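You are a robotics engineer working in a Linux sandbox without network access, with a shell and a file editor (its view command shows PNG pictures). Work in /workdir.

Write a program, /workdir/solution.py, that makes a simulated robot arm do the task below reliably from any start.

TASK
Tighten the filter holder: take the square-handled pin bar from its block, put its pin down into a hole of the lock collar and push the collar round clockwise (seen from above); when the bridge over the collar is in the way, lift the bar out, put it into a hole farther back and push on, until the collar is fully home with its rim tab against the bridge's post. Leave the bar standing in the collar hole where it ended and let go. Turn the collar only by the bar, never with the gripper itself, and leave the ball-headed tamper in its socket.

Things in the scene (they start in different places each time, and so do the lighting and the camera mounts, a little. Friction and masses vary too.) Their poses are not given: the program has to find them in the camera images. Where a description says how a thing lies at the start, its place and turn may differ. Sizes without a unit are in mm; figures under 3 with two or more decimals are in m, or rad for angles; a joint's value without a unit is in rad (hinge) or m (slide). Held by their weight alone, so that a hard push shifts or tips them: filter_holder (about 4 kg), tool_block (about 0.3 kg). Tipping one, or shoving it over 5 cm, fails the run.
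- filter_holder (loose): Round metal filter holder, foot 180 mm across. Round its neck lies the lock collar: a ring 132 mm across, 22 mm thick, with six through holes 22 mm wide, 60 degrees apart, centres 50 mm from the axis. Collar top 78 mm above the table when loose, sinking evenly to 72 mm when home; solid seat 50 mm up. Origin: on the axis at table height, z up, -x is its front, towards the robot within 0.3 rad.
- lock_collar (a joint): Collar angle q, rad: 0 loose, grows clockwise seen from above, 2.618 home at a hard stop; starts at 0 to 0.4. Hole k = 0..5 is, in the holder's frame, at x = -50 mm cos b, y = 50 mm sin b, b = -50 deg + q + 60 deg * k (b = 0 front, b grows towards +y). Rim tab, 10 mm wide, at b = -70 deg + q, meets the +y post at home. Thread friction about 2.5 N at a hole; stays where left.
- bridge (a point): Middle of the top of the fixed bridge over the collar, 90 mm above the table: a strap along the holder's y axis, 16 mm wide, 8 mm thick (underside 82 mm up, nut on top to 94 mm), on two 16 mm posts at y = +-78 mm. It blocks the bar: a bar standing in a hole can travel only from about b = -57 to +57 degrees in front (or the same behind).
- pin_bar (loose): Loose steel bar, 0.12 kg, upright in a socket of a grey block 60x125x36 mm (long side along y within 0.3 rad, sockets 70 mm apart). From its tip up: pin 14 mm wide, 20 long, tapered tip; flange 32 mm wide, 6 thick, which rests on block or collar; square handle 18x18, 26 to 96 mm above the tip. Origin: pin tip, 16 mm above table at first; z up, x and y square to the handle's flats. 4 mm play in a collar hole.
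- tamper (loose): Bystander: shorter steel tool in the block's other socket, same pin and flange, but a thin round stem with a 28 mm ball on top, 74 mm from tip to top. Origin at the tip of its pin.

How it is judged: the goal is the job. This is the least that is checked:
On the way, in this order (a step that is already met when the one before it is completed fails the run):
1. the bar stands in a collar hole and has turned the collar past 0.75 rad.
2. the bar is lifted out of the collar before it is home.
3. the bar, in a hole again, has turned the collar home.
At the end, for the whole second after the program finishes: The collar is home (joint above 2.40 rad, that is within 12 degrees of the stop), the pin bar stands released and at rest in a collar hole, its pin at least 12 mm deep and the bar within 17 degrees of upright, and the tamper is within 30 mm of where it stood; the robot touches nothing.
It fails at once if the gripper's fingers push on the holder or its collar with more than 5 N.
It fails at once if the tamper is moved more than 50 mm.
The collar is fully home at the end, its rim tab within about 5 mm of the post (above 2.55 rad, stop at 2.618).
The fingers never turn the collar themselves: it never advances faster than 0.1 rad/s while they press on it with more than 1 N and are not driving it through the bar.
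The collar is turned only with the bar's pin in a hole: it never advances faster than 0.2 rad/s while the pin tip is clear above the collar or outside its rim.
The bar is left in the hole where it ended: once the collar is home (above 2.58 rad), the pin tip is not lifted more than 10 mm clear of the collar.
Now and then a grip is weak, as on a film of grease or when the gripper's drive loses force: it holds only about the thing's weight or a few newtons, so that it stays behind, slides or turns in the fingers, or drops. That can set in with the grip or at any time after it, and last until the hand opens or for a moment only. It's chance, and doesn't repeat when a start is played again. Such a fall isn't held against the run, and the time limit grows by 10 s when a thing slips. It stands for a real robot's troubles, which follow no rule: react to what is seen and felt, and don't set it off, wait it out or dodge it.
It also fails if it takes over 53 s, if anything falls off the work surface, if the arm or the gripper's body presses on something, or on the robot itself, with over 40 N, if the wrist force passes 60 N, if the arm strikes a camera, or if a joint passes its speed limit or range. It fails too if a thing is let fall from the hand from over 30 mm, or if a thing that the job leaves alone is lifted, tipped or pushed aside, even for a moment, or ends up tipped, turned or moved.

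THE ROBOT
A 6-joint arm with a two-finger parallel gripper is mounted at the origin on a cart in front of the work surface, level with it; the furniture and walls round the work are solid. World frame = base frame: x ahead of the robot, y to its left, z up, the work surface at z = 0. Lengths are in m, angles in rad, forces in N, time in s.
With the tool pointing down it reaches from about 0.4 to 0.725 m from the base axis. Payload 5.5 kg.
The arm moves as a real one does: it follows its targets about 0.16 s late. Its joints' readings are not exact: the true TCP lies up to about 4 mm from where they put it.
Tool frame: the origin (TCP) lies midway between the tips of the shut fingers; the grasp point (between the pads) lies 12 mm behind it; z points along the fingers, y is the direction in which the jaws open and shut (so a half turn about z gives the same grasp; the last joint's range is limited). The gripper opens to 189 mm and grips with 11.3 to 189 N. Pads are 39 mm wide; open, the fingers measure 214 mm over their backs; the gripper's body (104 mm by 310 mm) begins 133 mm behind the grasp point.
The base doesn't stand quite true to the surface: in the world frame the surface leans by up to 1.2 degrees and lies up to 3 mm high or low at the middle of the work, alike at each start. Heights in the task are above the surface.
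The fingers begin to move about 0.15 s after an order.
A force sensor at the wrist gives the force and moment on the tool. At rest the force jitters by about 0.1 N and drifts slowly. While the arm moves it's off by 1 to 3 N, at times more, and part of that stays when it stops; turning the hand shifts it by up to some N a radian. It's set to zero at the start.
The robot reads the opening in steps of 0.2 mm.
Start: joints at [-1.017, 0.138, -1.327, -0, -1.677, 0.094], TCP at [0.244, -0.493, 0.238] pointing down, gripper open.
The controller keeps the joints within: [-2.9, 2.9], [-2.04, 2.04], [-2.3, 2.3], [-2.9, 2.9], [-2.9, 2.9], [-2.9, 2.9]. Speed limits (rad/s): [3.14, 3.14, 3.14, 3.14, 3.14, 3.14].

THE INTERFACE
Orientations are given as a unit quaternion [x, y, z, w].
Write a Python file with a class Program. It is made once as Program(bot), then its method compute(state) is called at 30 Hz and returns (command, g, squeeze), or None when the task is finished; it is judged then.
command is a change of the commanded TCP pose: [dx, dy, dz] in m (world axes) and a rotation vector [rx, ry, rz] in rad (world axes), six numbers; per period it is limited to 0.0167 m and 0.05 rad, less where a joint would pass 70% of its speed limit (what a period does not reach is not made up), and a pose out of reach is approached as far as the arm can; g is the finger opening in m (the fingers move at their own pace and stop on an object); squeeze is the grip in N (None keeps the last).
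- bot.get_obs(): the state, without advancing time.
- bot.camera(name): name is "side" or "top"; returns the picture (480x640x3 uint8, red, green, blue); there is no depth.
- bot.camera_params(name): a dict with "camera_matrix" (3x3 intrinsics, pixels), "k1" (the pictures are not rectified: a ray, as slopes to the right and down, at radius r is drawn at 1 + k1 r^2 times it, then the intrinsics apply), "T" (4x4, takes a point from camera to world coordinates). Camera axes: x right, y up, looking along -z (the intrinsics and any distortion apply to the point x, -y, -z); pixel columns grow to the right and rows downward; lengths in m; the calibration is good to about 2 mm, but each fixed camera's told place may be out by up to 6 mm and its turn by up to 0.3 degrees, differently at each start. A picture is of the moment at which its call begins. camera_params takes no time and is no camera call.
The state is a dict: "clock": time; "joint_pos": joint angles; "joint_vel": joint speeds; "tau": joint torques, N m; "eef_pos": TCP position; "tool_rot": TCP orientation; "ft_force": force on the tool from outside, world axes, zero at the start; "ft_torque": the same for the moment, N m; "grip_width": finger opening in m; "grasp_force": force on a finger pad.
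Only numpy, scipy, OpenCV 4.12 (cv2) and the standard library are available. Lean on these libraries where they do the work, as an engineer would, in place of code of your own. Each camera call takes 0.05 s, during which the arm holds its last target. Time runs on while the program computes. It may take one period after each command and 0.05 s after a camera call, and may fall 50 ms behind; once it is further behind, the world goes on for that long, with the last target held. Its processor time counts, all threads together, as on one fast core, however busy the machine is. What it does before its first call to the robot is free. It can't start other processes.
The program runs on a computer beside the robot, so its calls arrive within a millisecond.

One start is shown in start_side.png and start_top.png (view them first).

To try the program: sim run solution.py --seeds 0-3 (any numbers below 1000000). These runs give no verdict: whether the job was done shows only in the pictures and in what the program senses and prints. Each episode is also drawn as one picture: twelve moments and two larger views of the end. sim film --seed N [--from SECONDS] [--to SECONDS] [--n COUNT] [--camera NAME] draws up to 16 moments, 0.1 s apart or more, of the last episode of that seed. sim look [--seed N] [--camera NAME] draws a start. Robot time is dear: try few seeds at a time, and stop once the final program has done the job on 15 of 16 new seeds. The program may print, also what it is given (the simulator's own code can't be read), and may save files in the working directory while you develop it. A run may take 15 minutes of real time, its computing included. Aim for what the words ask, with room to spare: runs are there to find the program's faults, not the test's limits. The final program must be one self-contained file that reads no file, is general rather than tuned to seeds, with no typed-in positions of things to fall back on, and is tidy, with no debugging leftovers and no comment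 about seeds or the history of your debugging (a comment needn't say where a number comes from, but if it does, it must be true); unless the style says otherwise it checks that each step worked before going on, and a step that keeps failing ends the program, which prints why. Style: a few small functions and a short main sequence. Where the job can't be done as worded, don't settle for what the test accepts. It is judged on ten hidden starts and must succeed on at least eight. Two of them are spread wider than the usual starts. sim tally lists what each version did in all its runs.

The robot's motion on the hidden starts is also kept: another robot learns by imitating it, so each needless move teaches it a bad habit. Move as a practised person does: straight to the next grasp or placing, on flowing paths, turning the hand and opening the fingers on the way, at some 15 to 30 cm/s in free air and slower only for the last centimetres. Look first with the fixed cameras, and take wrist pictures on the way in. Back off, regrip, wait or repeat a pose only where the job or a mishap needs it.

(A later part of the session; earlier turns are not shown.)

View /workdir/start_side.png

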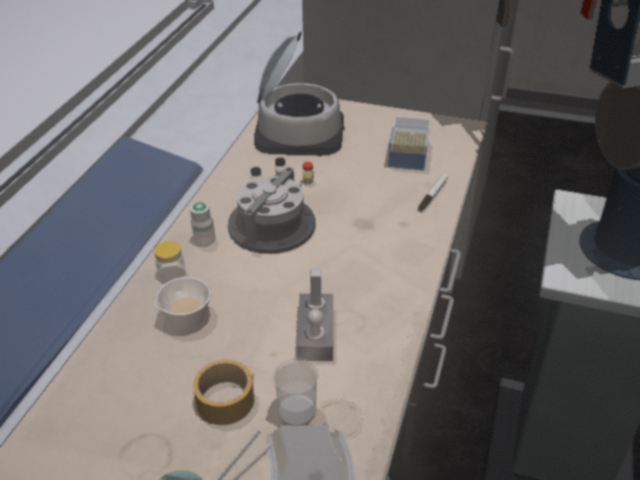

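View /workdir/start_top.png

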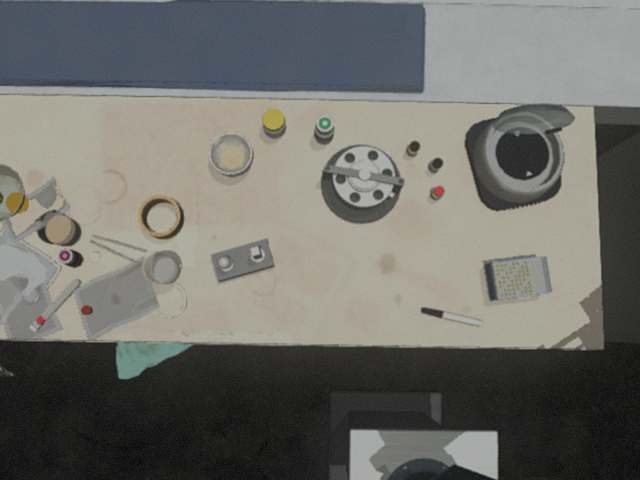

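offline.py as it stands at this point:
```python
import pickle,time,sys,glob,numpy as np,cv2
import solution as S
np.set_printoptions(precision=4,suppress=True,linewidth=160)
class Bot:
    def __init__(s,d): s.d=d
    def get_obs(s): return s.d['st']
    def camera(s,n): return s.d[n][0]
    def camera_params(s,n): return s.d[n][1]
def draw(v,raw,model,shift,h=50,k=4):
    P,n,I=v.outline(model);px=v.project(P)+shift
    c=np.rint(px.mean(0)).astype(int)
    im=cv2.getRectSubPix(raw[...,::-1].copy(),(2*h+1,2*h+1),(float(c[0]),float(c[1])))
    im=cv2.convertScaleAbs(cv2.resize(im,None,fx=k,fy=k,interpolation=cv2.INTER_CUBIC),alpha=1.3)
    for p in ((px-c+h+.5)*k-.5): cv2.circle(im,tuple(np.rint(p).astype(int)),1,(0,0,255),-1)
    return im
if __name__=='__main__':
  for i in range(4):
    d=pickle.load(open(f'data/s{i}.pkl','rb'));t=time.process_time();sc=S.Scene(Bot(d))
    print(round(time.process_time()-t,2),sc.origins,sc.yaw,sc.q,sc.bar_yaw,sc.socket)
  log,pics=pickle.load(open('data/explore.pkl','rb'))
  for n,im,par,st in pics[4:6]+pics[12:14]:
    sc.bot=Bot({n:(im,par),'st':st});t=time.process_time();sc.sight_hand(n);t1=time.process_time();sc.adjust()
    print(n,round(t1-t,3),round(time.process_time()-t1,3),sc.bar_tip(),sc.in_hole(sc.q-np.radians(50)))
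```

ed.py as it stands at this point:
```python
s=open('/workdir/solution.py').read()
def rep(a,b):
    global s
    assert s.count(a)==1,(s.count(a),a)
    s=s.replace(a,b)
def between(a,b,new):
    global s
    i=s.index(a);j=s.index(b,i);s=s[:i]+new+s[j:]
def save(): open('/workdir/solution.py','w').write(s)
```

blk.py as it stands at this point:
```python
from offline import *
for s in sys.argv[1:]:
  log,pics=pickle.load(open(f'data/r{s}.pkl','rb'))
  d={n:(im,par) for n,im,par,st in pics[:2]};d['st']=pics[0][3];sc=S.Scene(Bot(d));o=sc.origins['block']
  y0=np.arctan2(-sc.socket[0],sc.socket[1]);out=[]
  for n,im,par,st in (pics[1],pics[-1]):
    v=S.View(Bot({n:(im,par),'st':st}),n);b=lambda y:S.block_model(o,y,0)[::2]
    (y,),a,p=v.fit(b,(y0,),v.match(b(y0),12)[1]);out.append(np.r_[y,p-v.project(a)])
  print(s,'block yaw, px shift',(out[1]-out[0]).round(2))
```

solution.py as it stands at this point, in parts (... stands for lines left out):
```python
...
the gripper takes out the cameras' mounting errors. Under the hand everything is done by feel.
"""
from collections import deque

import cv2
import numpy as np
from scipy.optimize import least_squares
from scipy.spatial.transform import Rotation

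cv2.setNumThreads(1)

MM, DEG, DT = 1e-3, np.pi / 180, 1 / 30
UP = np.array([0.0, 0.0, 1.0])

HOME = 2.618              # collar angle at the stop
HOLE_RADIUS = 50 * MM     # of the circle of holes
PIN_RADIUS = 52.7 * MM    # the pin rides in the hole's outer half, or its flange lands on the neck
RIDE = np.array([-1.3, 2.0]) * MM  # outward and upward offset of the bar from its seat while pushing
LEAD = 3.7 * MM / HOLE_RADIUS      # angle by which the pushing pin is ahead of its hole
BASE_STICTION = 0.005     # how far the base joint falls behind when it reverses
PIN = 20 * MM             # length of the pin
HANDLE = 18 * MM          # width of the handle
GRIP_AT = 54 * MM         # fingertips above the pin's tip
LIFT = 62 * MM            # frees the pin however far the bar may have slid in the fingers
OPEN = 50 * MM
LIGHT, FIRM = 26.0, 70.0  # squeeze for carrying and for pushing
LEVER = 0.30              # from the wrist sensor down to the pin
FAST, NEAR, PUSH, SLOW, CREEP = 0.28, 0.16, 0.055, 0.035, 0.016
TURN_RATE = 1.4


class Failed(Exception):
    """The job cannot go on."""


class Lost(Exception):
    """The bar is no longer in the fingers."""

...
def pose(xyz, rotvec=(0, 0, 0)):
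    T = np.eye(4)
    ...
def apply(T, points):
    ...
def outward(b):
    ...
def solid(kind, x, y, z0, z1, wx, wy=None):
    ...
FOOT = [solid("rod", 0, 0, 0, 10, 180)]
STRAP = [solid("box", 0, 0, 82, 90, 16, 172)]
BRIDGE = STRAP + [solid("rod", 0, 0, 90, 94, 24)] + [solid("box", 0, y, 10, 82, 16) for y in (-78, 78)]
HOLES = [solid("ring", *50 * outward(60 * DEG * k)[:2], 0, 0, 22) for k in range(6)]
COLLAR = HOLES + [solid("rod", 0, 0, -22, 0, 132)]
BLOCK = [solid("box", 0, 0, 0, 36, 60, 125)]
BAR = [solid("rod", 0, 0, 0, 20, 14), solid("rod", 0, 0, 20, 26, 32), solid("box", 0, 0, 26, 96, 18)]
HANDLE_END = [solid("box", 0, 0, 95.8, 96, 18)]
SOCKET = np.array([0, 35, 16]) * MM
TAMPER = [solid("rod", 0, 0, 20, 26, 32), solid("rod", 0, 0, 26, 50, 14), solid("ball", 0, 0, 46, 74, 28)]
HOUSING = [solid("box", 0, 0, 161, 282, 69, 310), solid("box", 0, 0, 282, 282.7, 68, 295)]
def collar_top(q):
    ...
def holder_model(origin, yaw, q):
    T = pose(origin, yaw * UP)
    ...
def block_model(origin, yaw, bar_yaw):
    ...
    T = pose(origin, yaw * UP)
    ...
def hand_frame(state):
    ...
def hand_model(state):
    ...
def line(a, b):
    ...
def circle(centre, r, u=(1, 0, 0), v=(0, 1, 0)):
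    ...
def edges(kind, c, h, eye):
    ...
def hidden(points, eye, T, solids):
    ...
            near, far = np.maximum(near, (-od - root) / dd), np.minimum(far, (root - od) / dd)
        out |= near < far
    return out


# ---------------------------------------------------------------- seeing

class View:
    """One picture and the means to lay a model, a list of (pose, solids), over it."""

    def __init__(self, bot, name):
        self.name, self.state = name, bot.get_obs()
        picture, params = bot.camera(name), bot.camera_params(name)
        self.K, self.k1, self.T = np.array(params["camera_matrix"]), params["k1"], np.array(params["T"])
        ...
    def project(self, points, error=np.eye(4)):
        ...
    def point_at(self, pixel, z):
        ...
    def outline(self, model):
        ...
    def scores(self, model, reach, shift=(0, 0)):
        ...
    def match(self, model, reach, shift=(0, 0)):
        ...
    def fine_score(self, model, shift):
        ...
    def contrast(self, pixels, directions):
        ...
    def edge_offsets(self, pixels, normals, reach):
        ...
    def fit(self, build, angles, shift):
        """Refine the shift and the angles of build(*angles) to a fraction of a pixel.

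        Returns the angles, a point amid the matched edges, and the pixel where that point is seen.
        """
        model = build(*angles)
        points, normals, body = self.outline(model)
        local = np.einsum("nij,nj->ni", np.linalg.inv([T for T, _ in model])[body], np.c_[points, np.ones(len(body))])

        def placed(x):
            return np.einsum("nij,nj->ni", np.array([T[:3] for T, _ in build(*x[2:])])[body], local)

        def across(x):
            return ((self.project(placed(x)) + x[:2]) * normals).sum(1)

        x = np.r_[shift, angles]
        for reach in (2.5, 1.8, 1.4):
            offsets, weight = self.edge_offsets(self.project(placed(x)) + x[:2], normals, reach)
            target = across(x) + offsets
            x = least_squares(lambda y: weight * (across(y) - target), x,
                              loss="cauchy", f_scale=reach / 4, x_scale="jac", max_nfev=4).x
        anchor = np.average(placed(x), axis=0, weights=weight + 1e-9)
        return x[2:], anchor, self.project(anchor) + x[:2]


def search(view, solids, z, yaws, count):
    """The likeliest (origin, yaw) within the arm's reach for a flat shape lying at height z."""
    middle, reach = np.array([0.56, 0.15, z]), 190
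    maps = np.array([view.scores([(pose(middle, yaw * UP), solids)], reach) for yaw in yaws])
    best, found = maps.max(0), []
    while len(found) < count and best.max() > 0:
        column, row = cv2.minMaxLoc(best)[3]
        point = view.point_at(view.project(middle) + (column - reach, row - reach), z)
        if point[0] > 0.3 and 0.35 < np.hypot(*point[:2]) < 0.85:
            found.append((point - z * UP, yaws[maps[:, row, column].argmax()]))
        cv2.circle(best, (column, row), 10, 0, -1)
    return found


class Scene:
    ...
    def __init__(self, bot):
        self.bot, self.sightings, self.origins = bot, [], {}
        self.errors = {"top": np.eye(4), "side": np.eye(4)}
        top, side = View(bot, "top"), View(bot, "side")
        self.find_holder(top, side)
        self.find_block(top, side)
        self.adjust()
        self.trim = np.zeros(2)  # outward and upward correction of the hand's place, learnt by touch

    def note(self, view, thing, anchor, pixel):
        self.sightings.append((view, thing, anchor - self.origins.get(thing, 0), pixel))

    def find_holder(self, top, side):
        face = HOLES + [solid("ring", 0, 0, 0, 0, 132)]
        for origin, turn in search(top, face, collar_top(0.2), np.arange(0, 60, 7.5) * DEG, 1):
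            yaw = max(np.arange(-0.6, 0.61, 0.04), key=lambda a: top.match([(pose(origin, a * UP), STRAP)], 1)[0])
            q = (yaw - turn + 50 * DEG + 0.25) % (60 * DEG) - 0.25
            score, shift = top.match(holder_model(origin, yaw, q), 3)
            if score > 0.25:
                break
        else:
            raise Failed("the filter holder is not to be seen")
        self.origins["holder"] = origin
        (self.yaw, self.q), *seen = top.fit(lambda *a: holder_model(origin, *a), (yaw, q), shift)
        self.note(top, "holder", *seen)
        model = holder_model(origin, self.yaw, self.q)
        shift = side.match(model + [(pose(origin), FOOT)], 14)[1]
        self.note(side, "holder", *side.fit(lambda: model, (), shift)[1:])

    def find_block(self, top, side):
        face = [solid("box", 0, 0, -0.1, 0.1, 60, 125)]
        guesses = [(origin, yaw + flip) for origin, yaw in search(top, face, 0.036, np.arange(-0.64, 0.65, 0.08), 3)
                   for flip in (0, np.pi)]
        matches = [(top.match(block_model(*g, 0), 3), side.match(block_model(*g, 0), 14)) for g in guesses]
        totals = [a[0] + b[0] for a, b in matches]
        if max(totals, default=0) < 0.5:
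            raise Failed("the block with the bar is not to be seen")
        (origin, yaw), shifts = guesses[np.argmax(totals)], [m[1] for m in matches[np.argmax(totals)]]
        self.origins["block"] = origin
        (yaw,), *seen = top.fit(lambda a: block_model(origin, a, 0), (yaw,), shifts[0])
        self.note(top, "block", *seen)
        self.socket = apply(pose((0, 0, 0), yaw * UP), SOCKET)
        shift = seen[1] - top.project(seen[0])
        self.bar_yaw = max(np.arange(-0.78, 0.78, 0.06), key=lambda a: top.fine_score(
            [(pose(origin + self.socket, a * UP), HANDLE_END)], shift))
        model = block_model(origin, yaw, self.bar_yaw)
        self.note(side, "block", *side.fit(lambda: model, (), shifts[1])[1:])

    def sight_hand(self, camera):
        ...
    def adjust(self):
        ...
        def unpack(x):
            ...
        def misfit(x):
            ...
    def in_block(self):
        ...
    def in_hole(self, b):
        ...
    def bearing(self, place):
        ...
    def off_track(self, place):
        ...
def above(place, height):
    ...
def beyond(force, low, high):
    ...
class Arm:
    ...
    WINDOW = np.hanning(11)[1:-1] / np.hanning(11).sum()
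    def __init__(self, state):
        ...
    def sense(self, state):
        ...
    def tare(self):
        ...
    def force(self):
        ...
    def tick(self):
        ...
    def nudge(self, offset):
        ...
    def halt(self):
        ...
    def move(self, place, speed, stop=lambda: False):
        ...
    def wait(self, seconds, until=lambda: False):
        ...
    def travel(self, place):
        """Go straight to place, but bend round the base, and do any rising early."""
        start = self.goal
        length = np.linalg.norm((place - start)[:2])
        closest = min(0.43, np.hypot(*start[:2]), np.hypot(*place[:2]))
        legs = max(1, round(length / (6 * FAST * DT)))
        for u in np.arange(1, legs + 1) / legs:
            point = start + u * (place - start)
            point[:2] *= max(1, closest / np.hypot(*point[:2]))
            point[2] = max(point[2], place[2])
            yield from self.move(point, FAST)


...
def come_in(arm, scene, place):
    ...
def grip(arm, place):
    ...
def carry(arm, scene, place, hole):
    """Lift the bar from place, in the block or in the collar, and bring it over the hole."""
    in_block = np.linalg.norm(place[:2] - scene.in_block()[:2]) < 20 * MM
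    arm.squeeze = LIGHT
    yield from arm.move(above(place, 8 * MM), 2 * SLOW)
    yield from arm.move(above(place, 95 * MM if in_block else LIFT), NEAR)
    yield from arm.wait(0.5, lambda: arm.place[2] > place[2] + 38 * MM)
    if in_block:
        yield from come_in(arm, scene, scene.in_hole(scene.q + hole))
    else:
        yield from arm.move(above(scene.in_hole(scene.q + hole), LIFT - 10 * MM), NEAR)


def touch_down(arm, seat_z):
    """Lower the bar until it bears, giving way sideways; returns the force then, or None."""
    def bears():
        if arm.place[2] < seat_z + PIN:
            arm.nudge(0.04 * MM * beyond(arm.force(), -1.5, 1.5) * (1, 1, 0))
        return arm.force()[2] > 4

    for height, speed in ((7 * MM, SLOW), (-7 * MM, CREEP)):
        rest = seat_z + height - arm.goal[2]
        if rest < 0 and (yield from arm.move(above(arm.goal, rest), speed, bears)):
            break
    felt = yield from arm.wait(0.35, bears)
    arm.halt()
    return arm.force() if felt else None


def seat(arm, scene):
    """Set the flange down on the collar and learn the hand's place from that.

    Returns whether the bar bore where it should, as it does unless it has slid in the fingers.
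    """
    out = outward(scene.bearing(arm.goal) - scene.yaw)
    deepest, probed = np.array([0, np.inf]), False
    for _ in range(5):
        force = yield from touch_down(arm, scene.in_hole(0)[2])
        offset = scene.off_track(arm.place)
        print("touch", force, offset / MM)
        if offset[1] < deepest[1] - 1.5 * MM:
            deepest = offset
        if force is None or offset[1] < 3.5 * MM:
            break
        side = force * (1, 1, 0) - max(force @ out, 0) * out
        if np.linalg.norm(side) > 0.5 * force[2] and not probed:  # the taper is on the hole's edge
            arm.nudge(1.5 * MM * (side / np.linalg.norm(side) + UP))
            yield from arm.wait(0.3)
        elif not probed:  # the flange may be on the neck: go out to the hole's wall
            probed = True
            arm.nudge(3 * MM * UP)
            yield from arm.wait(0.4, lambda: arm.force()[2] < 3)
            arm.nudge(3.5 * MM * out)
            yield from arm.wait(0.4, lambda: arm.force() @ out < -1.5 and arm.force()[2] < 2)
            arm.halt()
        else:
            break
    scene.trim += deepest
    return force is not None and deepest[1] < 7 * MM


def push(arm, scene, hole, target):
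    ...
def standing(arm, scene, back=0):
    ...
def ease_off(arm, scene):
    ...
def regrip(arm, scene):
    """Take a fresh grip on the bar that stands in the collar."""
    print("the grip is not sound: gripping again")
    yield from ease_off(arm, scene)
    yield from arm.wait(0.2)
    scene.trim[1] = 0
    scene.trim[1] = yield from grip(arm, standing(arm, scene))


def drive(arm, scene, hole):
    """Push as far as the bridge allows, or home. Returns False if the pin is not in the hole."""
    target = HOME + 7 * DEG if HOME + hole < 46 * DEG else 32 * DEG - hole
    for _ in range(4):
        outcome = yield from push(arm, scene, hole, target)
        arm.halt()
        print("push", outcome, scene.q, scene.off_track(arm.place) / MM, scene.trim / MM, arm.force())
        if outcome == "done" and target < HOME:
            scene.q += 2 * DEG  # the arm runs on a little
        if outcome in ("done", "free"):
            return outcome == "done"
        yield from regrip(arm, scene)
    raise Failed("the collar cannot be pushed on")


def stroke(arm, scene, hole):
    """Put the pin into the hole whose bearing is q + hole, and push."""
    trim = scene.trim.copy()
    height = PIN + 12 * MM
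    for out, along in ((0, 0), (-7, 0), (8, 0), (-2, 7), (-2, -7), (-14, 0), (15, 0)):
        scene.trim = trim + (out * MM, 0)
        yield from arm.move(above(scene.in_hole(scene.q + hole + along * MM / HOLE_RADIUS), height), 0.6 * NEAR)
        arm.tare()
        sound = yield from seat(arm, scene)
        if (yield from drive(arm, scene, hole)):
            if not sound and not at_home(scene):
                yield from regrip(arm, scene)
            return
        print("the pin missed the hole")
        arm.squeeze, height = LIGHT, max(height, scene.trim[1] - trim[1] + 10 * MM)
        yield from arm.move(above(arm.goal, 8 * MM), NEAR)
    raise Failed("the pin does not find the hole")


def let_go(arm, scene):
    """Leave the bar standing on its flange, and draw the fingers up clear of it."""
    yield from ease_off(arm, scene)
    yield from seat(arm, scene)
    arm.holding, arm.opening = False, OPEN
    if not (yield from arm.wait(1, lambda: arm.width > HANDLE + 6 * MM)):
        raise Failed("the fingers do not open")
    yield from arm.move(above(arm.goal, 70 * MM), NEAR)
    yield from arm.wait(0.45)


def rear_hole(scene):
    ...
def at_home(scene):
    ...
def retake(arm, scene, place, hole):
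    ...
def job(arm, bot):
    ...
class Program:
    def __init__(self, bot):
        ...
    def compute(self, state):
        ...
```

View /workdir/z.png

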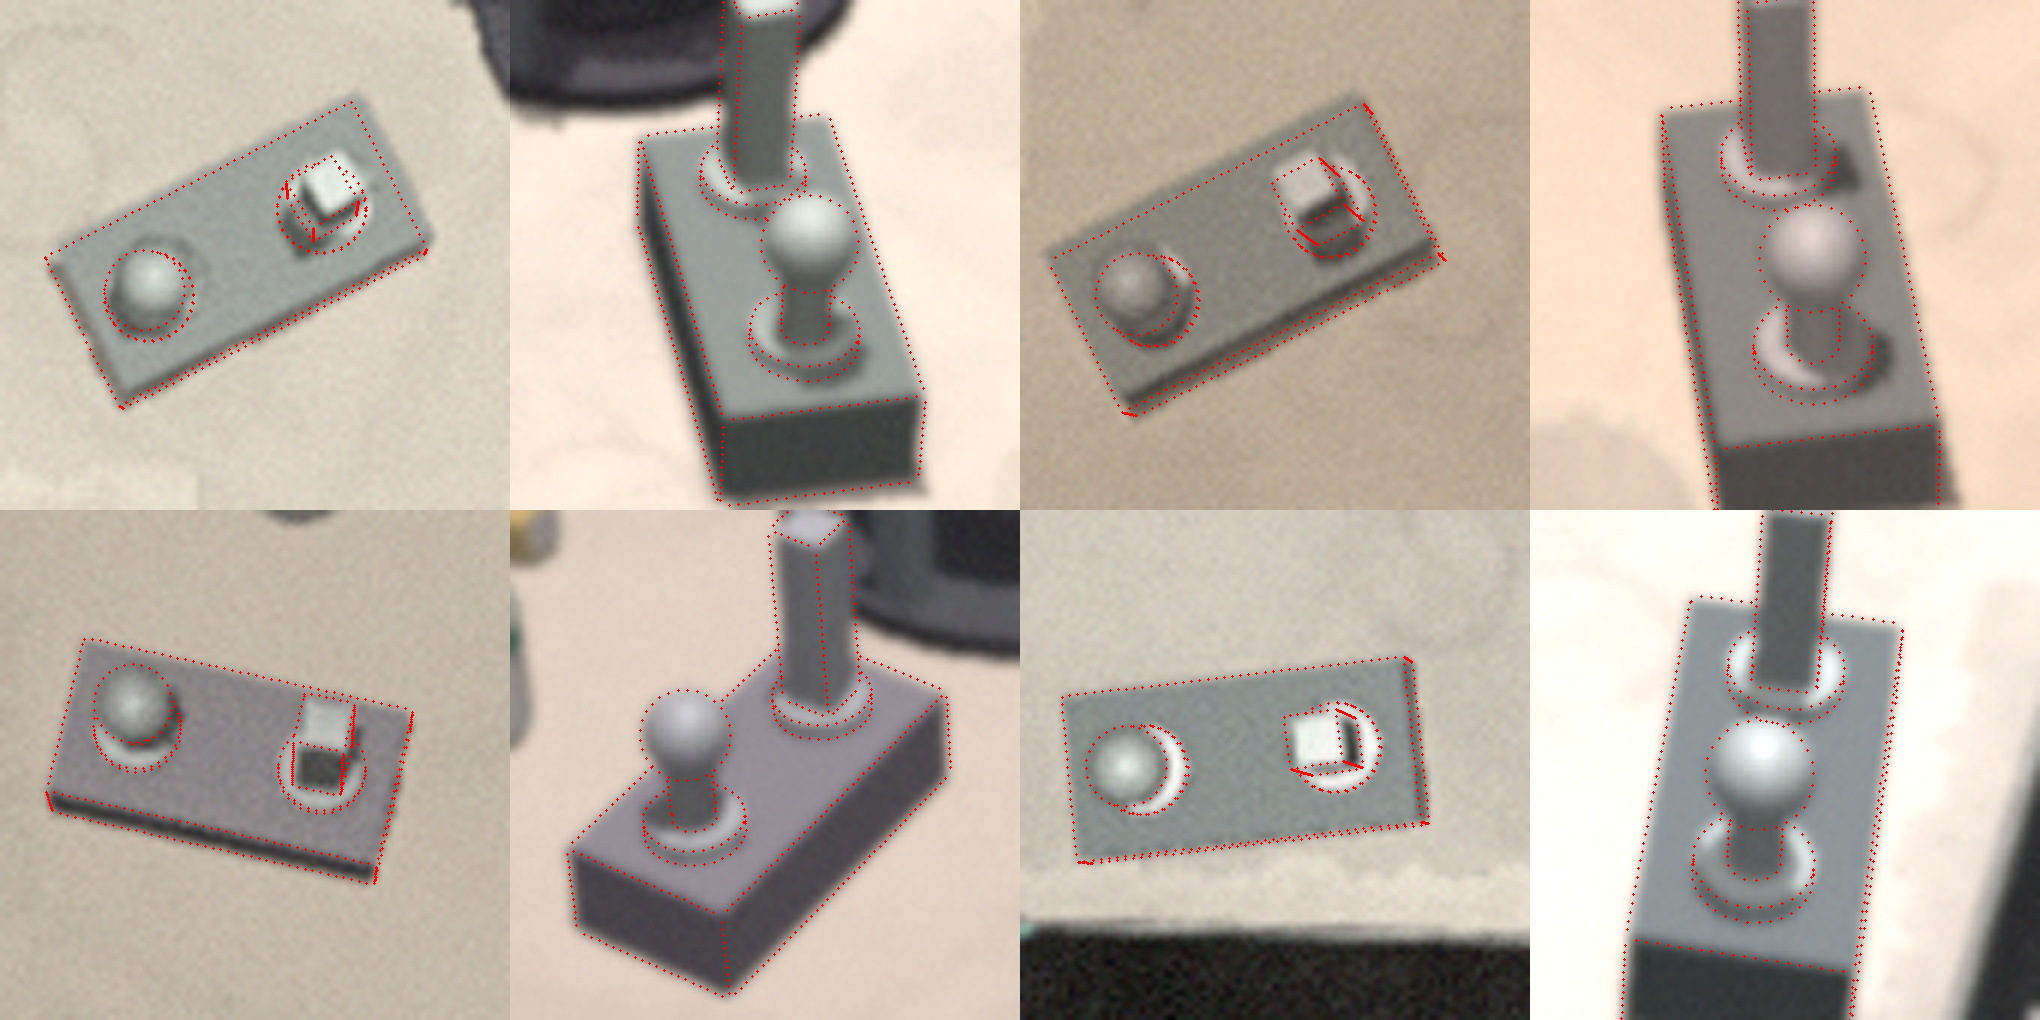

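```bash
cd /workdir; cat > metric.py <<'E'
from offline import *
R=[]
for s in [0,2,3,5]+list(range(8,19)):
  log,pics=pickle.load(open(f'data/r{s}.pkl','rb'))
  d={n:(im,par) for n,im,par,st in pics[:2]};d['st']=pics[0][3];sc=S.Scene(Bot(d))
  touch=[l for l in log if l['where'].endswith('push')][0]['place']
  grasp=[l for l in log if l['where'].startswith(('carry','lift_out'))][0]['place']
  for k,(n,im,par,st) in enumerate(pics[2:6]):
    sc.bot=Bot({n:(im,par),'st':st});sc.sight_hand(n)
    if k%2: sc.adjust()
    if k==1: b1=sc.in_block()
  res=[np.linalg.norm(v.project(o+sc.origins.get(t,0),sc.errors[v.name])-p) for v,t,o,p in sc.sightings]
  # radial offset of the pushing pin from the force direction
  P=[l for l in log if l['where'].endswith('push') and abs(l['f'][2])<3.5];e=[]
  for l in P:
    o=S.outward(sc.bearing(l['place'])-sc.yaw);ft=l['f']@np.cross(S.UP,o);fr=l['f']@o
    if ft>2: e.append(sc.off_track(l['place'])[0]*1e3+2.7-4*np.sin(np.arctan2(-fr,ft)))
  R.append([s,(sc.off_track(touch)[1]-(grasp[2]-b1[2]))*1e3,np.median(e),np.sqrt(np.mean(np.square(res[:4]))),np.sqrt(np.mean(np.square(res[4:]))),*sc.origins['holder']*1e3,*sc.origins['block']*1e3])
R=np.array(R);np.set_printoptions(precision=2);print(R[:,1]);print(R[:,2]);print('mean',R[:,1:5].mean(0),'std',R[:,1:3].std(0))
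for P in (R[:,5:8],R[:,8:11]):
  A=np.c_[P[:,:2],np.ones(len(P))];c=np.linalg.lstsq(A,P[:,2],rcond=None)[0];print('plane',c*[1000,1000,1],(A@c-P[:,2]).std())
E
python3 metric.py; cp solution.py v1.py; python3 - <<'E'
from ed import *
rep('from scipy.spatial.transform','from scipy.spatial import cKDTree\nfrom scipy.spatial.transform')
rep('''        points, normals, body = self.outline(model)
        local''','''        points, normals, body = self.outline(model)
        distinct = stand_apart(self.project(points), normals)
        local''')
rep('''            target = across(x) + offsets
''','''            target, weight = across(x) + offsets, weight * np.where(distinct, 1, 0.15)
''')
rep('''class View:''','''def stand_apart(pixels, normals):
    """Which edge points have no second edge so close beside them that the two blur together."""
    i, j = cKDTree(pixels).query_pairs(3.0, output_type="ndarray").T
    gap = np.abs(((pixels[i] - pixels[j]) * normals[i]).sum(1))
    crowded = (gap > 0.8) & (np.abs((normals[i] * normals[j]).sum(1)) > 0.9)
    return ~np.isin(np.arange(len(pixels)), np.r_[i[crowded], j[crowded]])


class View:''')
save()
E
python3 metric.py
```

```text
[-0.85 -0.28 -1.28 -0.22 -2.44 -2.29 -1.76  0.25 -0.76  0.21 -1.31  0.35  2.47 -3.03 -4.45]
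[-0.44 -0.84 -0.2   2.16 -0.75 -0.64 -1.72 -0.93 -1.48 -1.07 -1.72 -1.17 -0.58  1.27 -1.61]
mean [-1.03 -0.65  0.16  0.38] std [1.61 1.04]
plane [  7.2    5.91 -11.97] 0.576148117945909
plane [-0.88  8.51 -5.32] 1.1485924474826075
[-0.67 -0.18 -2.08 -0.53 -2.23 -2.02 -1.69 -0.64 -1.61 -0.33 -0.39  0.18  2.28 -2.49 -4.56]
[-0.47 -0.73 -1.03  2.36 -0.64 -0.66 -1.81 -1.32 -1.24 -0.82 -1.39 -1.06 -0.55  1.39 -1.53]
mean [-1.13 -0.63  0.17  0.39] std [1.49 1.07]
plane [  6.73   5.32 -11.45] 0.5288998747583454
plane [ 0.04  8.42 -5.63] 1.1325260050648958
```

```bash
cd /workdir; cp solution.py v2.py
try(){ cp $1 solution.py; python3 -c "
from ed import *
$2
save()"; echo "== $3"; python3 metric.py; }
try v2.py "rep('max_nfev=4','max_nfev=15');rep('(2.5, 1.8, 1.4)','(2.5, 2.5, 1.8, 1.4, 1.4)')" converge
A="
rep('''        self.note(top, \"block\", *seen)
''','')
rep('''        model = block_model(origin, yaw, self.bar_yaw)
''','''        model = block_model(origin, yaw, self.bar_yaw)
        self.note(top, \"block\", *top.fit(lambda: MM_, (), shift)[1:])
''')
"
try v2.py "$A
rep('MM_','[(model[1][0],HANDLE_END)]')" handle_end
try v2.py "$A
rep('MM_','model')" refit
try v2.py "$A
rep('MM_','[(model[1][0],HANDLE_END),(model[0][0],[solid(\"box\",0,0,35.8,36,60,125)])]')" flat_faces
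cp v2.py solution.py
```

```text
== converge
[-0.87 -0.27 -3.   -0.66 -2.22 -2.06 -1.72 -0.46 -2.34 -0.23 -0.08  0.48  2.48 -2.36 -4.67]
[-0.47 -0.77 -0.5   2.31 -0.65 -0.69 -1.59 -1.22 -1.21 -0.76 -1.47 -1.02 -0.55  1.37 -1.41]
mean [-1.2  -0.58  0.17  0.39] std [1.64 1.03]
plane [ 4.12  6.68 -9.83] 0.6111127214219864
plane [-0.78  9.26 -5.45] 1.1308554093572167
== handle_end
[-2.14 -1.24 -2.43 -1.46 -2.44 -2.87 -2.34 -0.5  -3.59 -0.83 -3.81 -1.37  0.84 -2.28 -5.09]
[-0.58 -0.87 -1.01  2.27 -0.65 -0.73 -2.08 -1.35 -1.35 -0.86 -1.45 -1.19 -0.67  1.37 -1.53]
mean [-2.1  -0.71  0.17  0.39] std [1.4  1.08]
plane [  6.32   5.96 -11.14] 0.6426569299403901
plane [-2.36  5.78 -4.36] 0.9933608898686781
== refit
[-1.83 -0.23 -2.92 -0.66 -2.31 -2.25 -1.48 -0.53 -1.32 -0.56 -0.07  0.37  2.51 -2.31 -4.39]
[-0.53 -0.74 -0.52  2.33 -0.65 -0.65 -1.79 -1.3  -1.23 -0.79 -1.39 -1.04 -0.58  1.4  -1.49]
mean [-1.2  -0.6   0.16  0.38] std [1.57 1.05]
plane [  4.56   6.36 -10.12] 0.5693284887445751
plane [-1.38  7.41 -4.54] 1.0369216490884936
== flat_faces
[-2.09 -0.64 -1.66  0.43 -3.05 -2.63 -2.33 -0.66 -3.74  0.36 -0.42 -0.39  3.28 -2.4  -4.63]
[-0.53 -0.74 -1.02  2.34 -0.66 -0.67 -1.86 -1.33 -1.33 -0.77 -1.42 -1.08 -0.51  1.43 -1.47]
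mean [-1.37 -0.64  0.17  0.39] std [1.9  1.07]
plane [  6.92   5.25 -11.53] 0.5516663521919491
plane [-1.24  8.11 -5.06] 1.3449341734484348
```

```bash
cd /workdir; cp v1.py solution.py; python3 - <<'E'
from ed import *
between('HOME = 2.618','class Failed','''HOME = 2.618                       # collar angle at the stop
HOLE_RADIUS = 50 * MM              # of the circle of holes
PIN_RADIUS = 52.7 * MM             # the pin goes into the hole's outer half, or the flange lands on the neck
RIDE = np.array([-1.3, 2.0]) * MM  # outward and upward offset of the bar from its seat while pushing
LEAD = 3.7 * MM / HOLE_RADIUS      # angle by which the pushing pin is ahead of its hole
PIN = 20 * MM                      # length of the pin
HANDLE = 18 * MM                   # width of the handle
GRIP_AT = 54 * MM                  # fingertips above the pin's tip
LIFT = 62 * MM                     # frees the pin however far the bar may have slid in the fingers
OPEN = 50 * MM                     # finger opening that clears both the handle and the tamper
LIGHT, FIRM = 26.0, 70.0           # squeeze for carrying and for pushing
LEVER = 0.30                       # from the wrist sensor down to the pin
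BASE_STICTION = 0.005              # angle by which the base joint falls behind when it reverses
TURN_RATE = 1.4                    # of the hand, rad/s
FAST, NEAR, PUSH, SLOW, CREEP = 0.28, 0.16, 0.055, 0.035, 0.016  # m/s


''')
rep('np.array([0.56, 0.15, z]), 190','np.array([0.56, 0.19, z]), 190')
rep('''learnt by touch
''','''learnt by touch
        self.height_doubt = 3.2 * MM
''')
rep('''        """Go straight to place, but bend round the base, and do any rising early."""''','''        """Go straight to place, but bend round the base, rise early and slow down near full stretch."""''')
rep('''            yield from self.move(point, FAST)''','''            stretch = max(np.hypot(*point[:2]), np.hypot(*self.goal[:2]))
            yield from self.move(point, FAST * np.interp(stretch, (0.73, 0.79), (1, 0.4)))''')
rep('''    yield from arm.wait(0.5, lambda: arm.place[2] > place[2] + 38 * MM)
''','')
between('def touch_down','def seat(','''def touch_down(arm, scene):
    """Lower the bar until it bears, giving way sideways; returns the force then, or None."""
    seat_z = scene.in_hole(0)[2]
    floor = seat_z - 9 * MM - min(scene.trim[1], 0)  # keeps the fingertips above the bridge

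    def bears():
        if arm.place[2] < seat_z + PIN:
            arm.nudge(0.04 * MM * beyond(arm.force(), -1.5, 1.5) * (1, 1, 0))
        return arm.force()[2] > 4

    for z, speed in ((seat_z + 7 * MM, SLOW), (floor, CREEP)):
        if z < arm.goal[2] and (yield from arm.move(above(arm.goal, z - arm.goal[2]), speed, bears)):
            break
    felt = yield from arm.wait(0.35, bears)
    arm.halt()
    return arm.force() if felt else None


''')
rep('touch_down(arm, scene.in_hole(0)[2])','touch_down(arm, scene)')
rep('''        print("touch", force, offset / MM)
''','')
rep('offset[1] < 3.5 * MM:','offset[1] < scene.height_doubt:')
rep('''        print("push", outcome, scene.q, scene.off_track(arm.place) / MM, scene.trim / MM, arm.force())
''','')
rep('''            if not sound and not at_home(scene):''','''            scene.height_doubt = 1.7 * MM
            if not sound and not at_home(scene):''')
rep('''    yield from ease_off(arm, scene)
    yield from seat(arm, scene)
''','''    yield from ease_off(arm, scene)
    yield from touch_down(arm, scene)
''')
between('    def find_holder','        self.origins["holder"] = origin','''    def find_holder(self, top, side):
        face = HOLES + [solid("ring", 0, 0, 0, 0, 132)]
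        for origin, turn in search(top, face, collar_top(0.2), np.arange(0, 60, 7.5) * DEG, 3):
            yaw = max(np.arange(-0.6, 0.61, 0.04), key=lambda a: top.match([(pose(origin, a * UP), STRAP)], 1)[0])
            q = (yaw - turn + 50 * DEG + 0.25) % (60 * DEG) - 0.25
            score, shift = top.match(holder_model(origin, yaw, q), 3)
            if score > 0.3:
                break
        else:
            raise Failed("the filter holder is not to be seen")
''')
save()
E
cat > margins.py <<'E'
from offline import *
for s in range(19):
  log,pics=pickle.load(open(f'data/r{s}.pkl','rb'))
  top,side=[S.View(Bot({n:(im,par),'st':st}),n) for n,im,par,st in pics[:2]]
  h=[]
  for o,t in S.search(top,S.HOLES+[S.solid("ring",0,0,0,0,132)],.0775,np.arange(0,60,7.5)*S.DEG,2):
    yaw=max(np.arange(-0.6,0.61,0.04),key=lambda a:top.match([(S.pose(o,a*S.UP),S.STRAP)],1)[0]);q=(yaw-t+50*S.DEG+.25)%(60*S.DEG)-.25
    h.append(top.match(S.holder_model(o,yaw,q),3)[0])
  G=[(o,y+f) for o,y in S.search(top,[S.solid("box",0,0,-.1,.1,60,125)],.036,np.arange(-.64,.65,.08),3) for f in (0,np.pi)]
  print(s,np.round(h,2),np.round([top.match(S.block_model(*g,0),3)[0]+side.match(S.block_model(*g,0),14)[0] for g in G],2))
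E
python3 margins.py; sed -n '/^# -* the job/,$p' solution.py
```

```text
0 [0.65 0.23] [1.1  0.98 0.51 0.54 0.47 0.48]
1 [0.56 0.24] [0.95 1.05 0.52 0.51 0.52 0.52]
2 [0.61 0.09] [1.14 1.   0.93 0.86 0.47 0.32]
3 [0.61 0.24] [1.18 1.03 0.57 0.56 0.51 0.52]
4 [0.65 0.21] [1.08 1.23 0.52 0.54 0.35 0.34]
5 [0.67 0.24] [1.17 1.05 0.59 0.58 0.33 0.23]
6 [0.59 0.22] [1.26 1.   0.53 0.54 0.41 0.24]
7 [0.65 0.22] [1.1  1.18 0.53 0.53 0.51 0.53]
8 [0.62 0.16] [1.13 1.09 0.61 0.6  0.47 0.49]
9 [0.61 0.23] [1.11 0.94 0.59 0.58 0.43 0.28]
10 [0.62 0.24] [0.99 1.15 0.52 0.53 0.31 0.21]
11 [0.67 0.23] [1.06 1.2  0.49 0.36 0.53 0.57]
12 [0.65 0.24] [1.2  1.36 0.59 0.58 0.53 0.55]
13 [0.65 0.23] [1.13 1.22 0.52 0.55 0.26 0.16]
14 [0.62 0.22] [1.01 1.16 0.29 0.2  0.33 0.24]
15 [0.71 0.24] [0.92 1.13 0.54 0.53 0.35 0.25]
16 [0.58 0.24] [1.07 1.09 0.56 0.56 0.53 0.55]
17 [0.61 0.23] [1.08 1.12 0.5  0.49 0.47 0.33]
18 [0.63 0.24] [1.09 1.27 0.55 0.53 0.66 0.79]
# ---------------------------------------------------------------- the job

def come_in(arm, scene, place):
    """Travel to above place, and sight the hand with both cameras as it starts down."""
    yield from arm.travel(above(place, 90 * MM))
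    yield from arm.move(above(place, 65 * MM), 0.1)
    scene.sight_hand("top")
    yield from arm.move(above(place, 55 * MM), 0.1)
    scene.sight_hand("side")
    scene.adjust()


def grip(arm, place):
    """Open, bring the fingers round the handle of the bar standing at place, and close.

    Returns how far above place the fingers took hold.
    """
    arm.holding, arm.opening, arm.squeeze = False, OPEN, LIGHT
    yield from arm.wait(1, lambda: arm.width > OPEN - 15 * MM)
    if arm.goal[2] > place[2] + 50 * MM:
        yield from arm.move(above(place, 45 * MM), NEAR)
    arm.tare()
    if (yield from arm.move(place, 0.75 * NEAR, lambda: arm.force()[2] > 12)):
        raise Failed("the fingers struck something on the way down to the handle")
    yield from arm.wait(0.6, lambda: np.linalg.norm((arm.place - place)[:3]) < 5 * MM)
    arm.opening = 0.0
    yield from arm.wait(1.2, lambda: arm.width < 1.5 * HANDLE)
    arm.tare()
    arm.nudge((arm.place - arm.goal)[2] * UP)
    yield from arm.wait(3 * DT)
    if not HANDLE - 4 * MM < arm.width < HANDLE + 7 * MM:
        raise Failed(f"the fingers closed to {arm.width / MM:.0f} mm, not on the handle")
    arm.holding = True
    return arm.place[2] - place[2]


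def carry(arm, scene, place, hole):
    """Lift the bar from place, in the block or in the collar, and bring it over the hole."""
    in_block = np.linalg.norm(place[:2] - scene.in_block()[:2]) < 20 * MM
    arm.squeeze = LIGHT
    yield from arm.move(above(place, 8 * MM), 2 * SLOW)
    yield from arm.move(above(place, 95 * MM if in_block else LIFT), NEAR)
    if in_block:
        yield from come_in(arm, scene, scene.in_hole(scene.q + hole))
    else:
        yield from arm.move(above(scene.in_hole(scene.q + hole), LIFT - 10 * MM), NEAR)


def touch_down(arm, scene):
    """Lower the bar until it bears, giving way sideways; returns the force then, or None."""
    seat_z = scene.in_hole(0)[2]
    floor = seat_z - 9 * MM - min(scene.trim[1], 0)  # keeps the fingertips above the bridge

    def bears():
        if arm.place[2] < seat_z + PIN:
            arm.nudge(0.04 * MM * beyond(arm.force(), -1.5, 1.5) * (1, 1, 0))
        return arm.force()[2] > 4

    for z, speed in ((seat_z + 7 * MM, SLOW), (floor, CREEP)):
        if z < arm.goal[2] and (yield from arm.move(above(arm.goal, z - arm.goal[2]), speed, bears)):
            break
    felt = yield from arm.wait(0.35, bears)
    arm.halt()
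    return arm.force() if felt else None


def seat(arm, scene):
    """Set the flange down on the collar and learn the hand's place from that.

    Returns whether the bar bore where it should, as it does unless it has slid in the fingers.
    """
    out = outward(scene.bearing(arm.goal) - scene.yaw)
    deepest, probed = np.array([0, np.inf]), False
    for _ in range(5):
        force = yield from touch_down(arm, scene)
        offset = scene.off_track(arm.place)
        if offset[1] < deepest[1] - 1.5 * MM:
            deepest = offset
        if force is None or offset[1] < scene.height_doubt:
            break
        side = force * (1, 1, 0) - max(force @ out, 0) * out
        if np.linalg.norm(side) > 0.5 * force[2] and not probed:  # the taper is on the hole's edge
            arm.nudge(1.5 * MM * (side / np.linalg.norm(side) + UP))
            yield from arm.wait(0.3)
        elif not probed:  # the flange may be on the neck: go out to the hole's wall
            probed = True
            arm.nudge(3 * MM * UP)
            yield from arm.wait(0.4, lambda: arm.force()[2] < 3)
            arm.nudge(3.5 * MM * out)
            yield from arm.wait(0.4, lambda: arm.force() @ out < -1.5 and arm.force()[2] < 2)
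            arm.halt()
        else:
            break
    scene.trim += deepest
    return force is not None and deepest[1] < 7 * MM


def push(arm, scene, hole, target):
    """Push the collar to the target angle, turning the hand with it and keeping scene.q up to date.

    The hole's bearing is q + hole. Returns "done", "jam", "free" (the pin drives nothing) or
    "weak" (the jaws gave way).
    """
    start = b = scene.bearing(arm.place)
    end = target + hole + LEAD
    steer = BASE_STICTION * np.cross(UP, arm.place[:3]) + MM * UP
    arm.nudge(steer)
    ride, last_error, loads, narrowest = RIDE.copy(), 0, [], arm.width
    for _ in range(round(5 / DT)):
        at, force = scene.bearing(arm.place), arm.force()
        out = outward(at - scene.yaw)
        loads.append(force @ np.cross(UP, out))
        driving = [load for load in loads if load > 0.8]
        excess = min(loads[-2:]) - (np.median(driving) if len(driving) > 12 else 3) - 0.3 * max(force[2], 0)
        narrowest = min(narrowest, arm.width)
        if arm.width > narrowest + 1.5 * MM:
            return "weak"
        if at > start + 13 * DEG and max(loads[-6:]) < 0.8:
            return "free"
        q = at - LEAD - hole
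        done = q > target or (excess > 1.6 and q > HOME - 4 * DEG)
        if done or (loads[-1] > 0.8 and force[2] < 4):
            scene.q = q
        if done:
            return "done"
        if excess > 8:
            return "jam"
        if force[2] < 6:
            arm.squeeze = FIRM
            ride[0] += 0.05 * MM * beyond(force @ out, -2.5, 1)
        # Joint friction pulls the hand off its circle: steer it back.
        error = ride - scene.off_track(arm.place)
        offset = (0.17 * error + 0.7 * (error - last_error)) @ np.array([out, UP])
        arm.nudge(offset)
        steer, last_error = steer + offset, error
        speed = CREEP if b > HOME + hole + LEAD - 6 * DEG else PUSH
        b = min(end + 10 * DEG, b + speed / HOLE_RADIUS * DT)
        arm.goal = scene.in_hole(b) + np.r_[steer, 0]
        yield from arm.tick()
    return "jam"


def standing(arm, scene, back=0):
    """The hand's place on the bar seated where it is now, or a little farther back."""
    return np.r_[scene.in_hole(scene.bearing(arm.goal) - back)[:3], arm.goal[3]]


def ease_off(arm, scene):
    """Take the pin's load off the wall of its hole."""
    place = standing(arm, scene, 0.7 * LEAD)
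    yield from arm.move(above(place, arm.goal[2] - place[2]), SLOW)


def regrip(arm, scene):
    """Take a fresh grip on the bar that stands in the collar."""
    print("the grip is not sound: gripping again")
    yield from ease_off(arm, scene)
    yield from arm.wait(0.2)
    scene.trim[1] = 0
    scene.trim[1] = yield from grip(arm, standing(arm, scene))


def drive(arm, scene, hole):
    """Push as far as the bridge allows, or home. Returns False if the pin is not in the hole."""
    target = HOME + 7 * DEG if HOME + hole < 46 * DEG else 32 * DEG - hole
    for _ in range(4):
        outcome = yield from push(arm, scene, hole, target)
        arm.halt()
        if outcome == "done" and target < HOME:
            scene.q += 2 * DEG  # the arm runs on a little
        if outcome in ("done", "free"):
            return outcome == "done"
        yield from regrip(arm, scene)
    raise Failed("the collar cannot be pushed on")


def stroke(arm, scene, hole):
    """Put the pin into the hole whose bearing is q + hole, and push."""
    trim = scene.trim.copy()
    height = PIN + 12 * MM
    for out, along in ((0, 0), (-7, 0), (8, 0), (-2, 7), (-2, -7), (-14, 0), (15, 0)):
        scene.trim = trim + (out * MM, 0)
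        yield from arm.move(above(scene.in_hole(scene.q + hole + along * MM / HOLE_RADIUS), height), 0.6 * NEAR)
        arm.tare()
        sound = yield from seat(arm, scene)
        if (yield from drive(arm, scene, hole)):
            scene.height_doubt = 1.7 * MM
            if not sound and not at_home(scene):
                yield from regrip(arm, scene)
            return
        print("the pin missed the hole")
        arm.squeeze, height = LIGHT, max(height, scene.trim[1] - trim[1] + 10 * MM)
        yield from arm.move(above(arm.goal, 8 * MM), NEAR)
    raise Failed("the pin does not find the hole")


def let_go(arm, scene):
    """Leave the bar standing on its flange, and draw the fingers up clear of it."""
    yield from ease_off(arm, scene)
    yield from touch_down(arm, scene)
    arm.holding, arm.opening = False, OPEN
    if not (yield from arm.wait(1, lambda: arm.width > HANDLE + 6 * MM)):
        raise Failed("the fingers do not open")
    yield from arm.move(above(arm.goal, 70 * MM), NEAR)
    yield from arm.wait(0.45)


def rear_hole(scene):
    """Bearing, less q, of the hole that is farthest back and still clear of the bridge."""
    return -50 * DEG - (scene.q + 5 * DEG) // (60 * DEG) * 60 * DEG


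def at_home(scene):
    return scene.q > HOME - 4 * DEG


def retake(arm, scene, place, hole):
    """Take the bar again after it has left the fingers on the way from place to the hole.

    Returns whether it was found in the hole, and not still at place.
    """
    arm.halt()
    moved_on = np.linalg.norm((arm.place - place)[:2]) > 15 * MM
    if moved_on:
        scene.trim[1] = 0
        place = scene.in_hole(scene.q + hole)
        if np.linalg.norm((arm.place - place)[:2]) > 8 * MM:
            raise Failed("the bar dropped on the way and is no longer standing")
    print("the bar slipped out of the fingers: gripping it again")
    arm.opening = OPEN
    yield from arm.move(above(place, max(55 * MM, arm.place[2] - place[2])), SLOW)
    height = yield from grip(arm, place)
    if moved_on:
        scene.trim[1] = height
    return moved_on


def job(arm, bot):
    scene = Scene(bot)
    yield from come_in(arm, scene, scene.in_block())
    place = scene.in_block()
    scene.trim[1] = yield from grip(arm, place)
    for _ in range(7):
        hole = rear_hole(scene)
        try:
            yield from carry(arm, scene, place, hole)
            yield from stroke(arm, scene, hole)
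        except Lost:
            if not (yield from retake(arm, scene, place, hole)):
                continue
            if not (yield from drive(arm, scene, hole)):
                raise Failed("the dropped bar is not in the hole") from None
        if at_home(scene):
            yield from let_go(arm, scene)
            print("the collar is home")
            return
        place = standing(arm, scene)
    raise Failed("the bar keeps slipping, and the collar is not home")


class Program:
    def __init__(self, bot):
        self.arm = Arm(bot.get_obs())
        self.steps = job(self.arm, bot)

    def compute(self, state):
        self.arm.sense(state)
        try:
            return next(self.steps, None)
        except Failed as reason:
            print("giving up:", reason)
        except Lost:
            print("giving up: the bar is out of the fingers")
        return None
```

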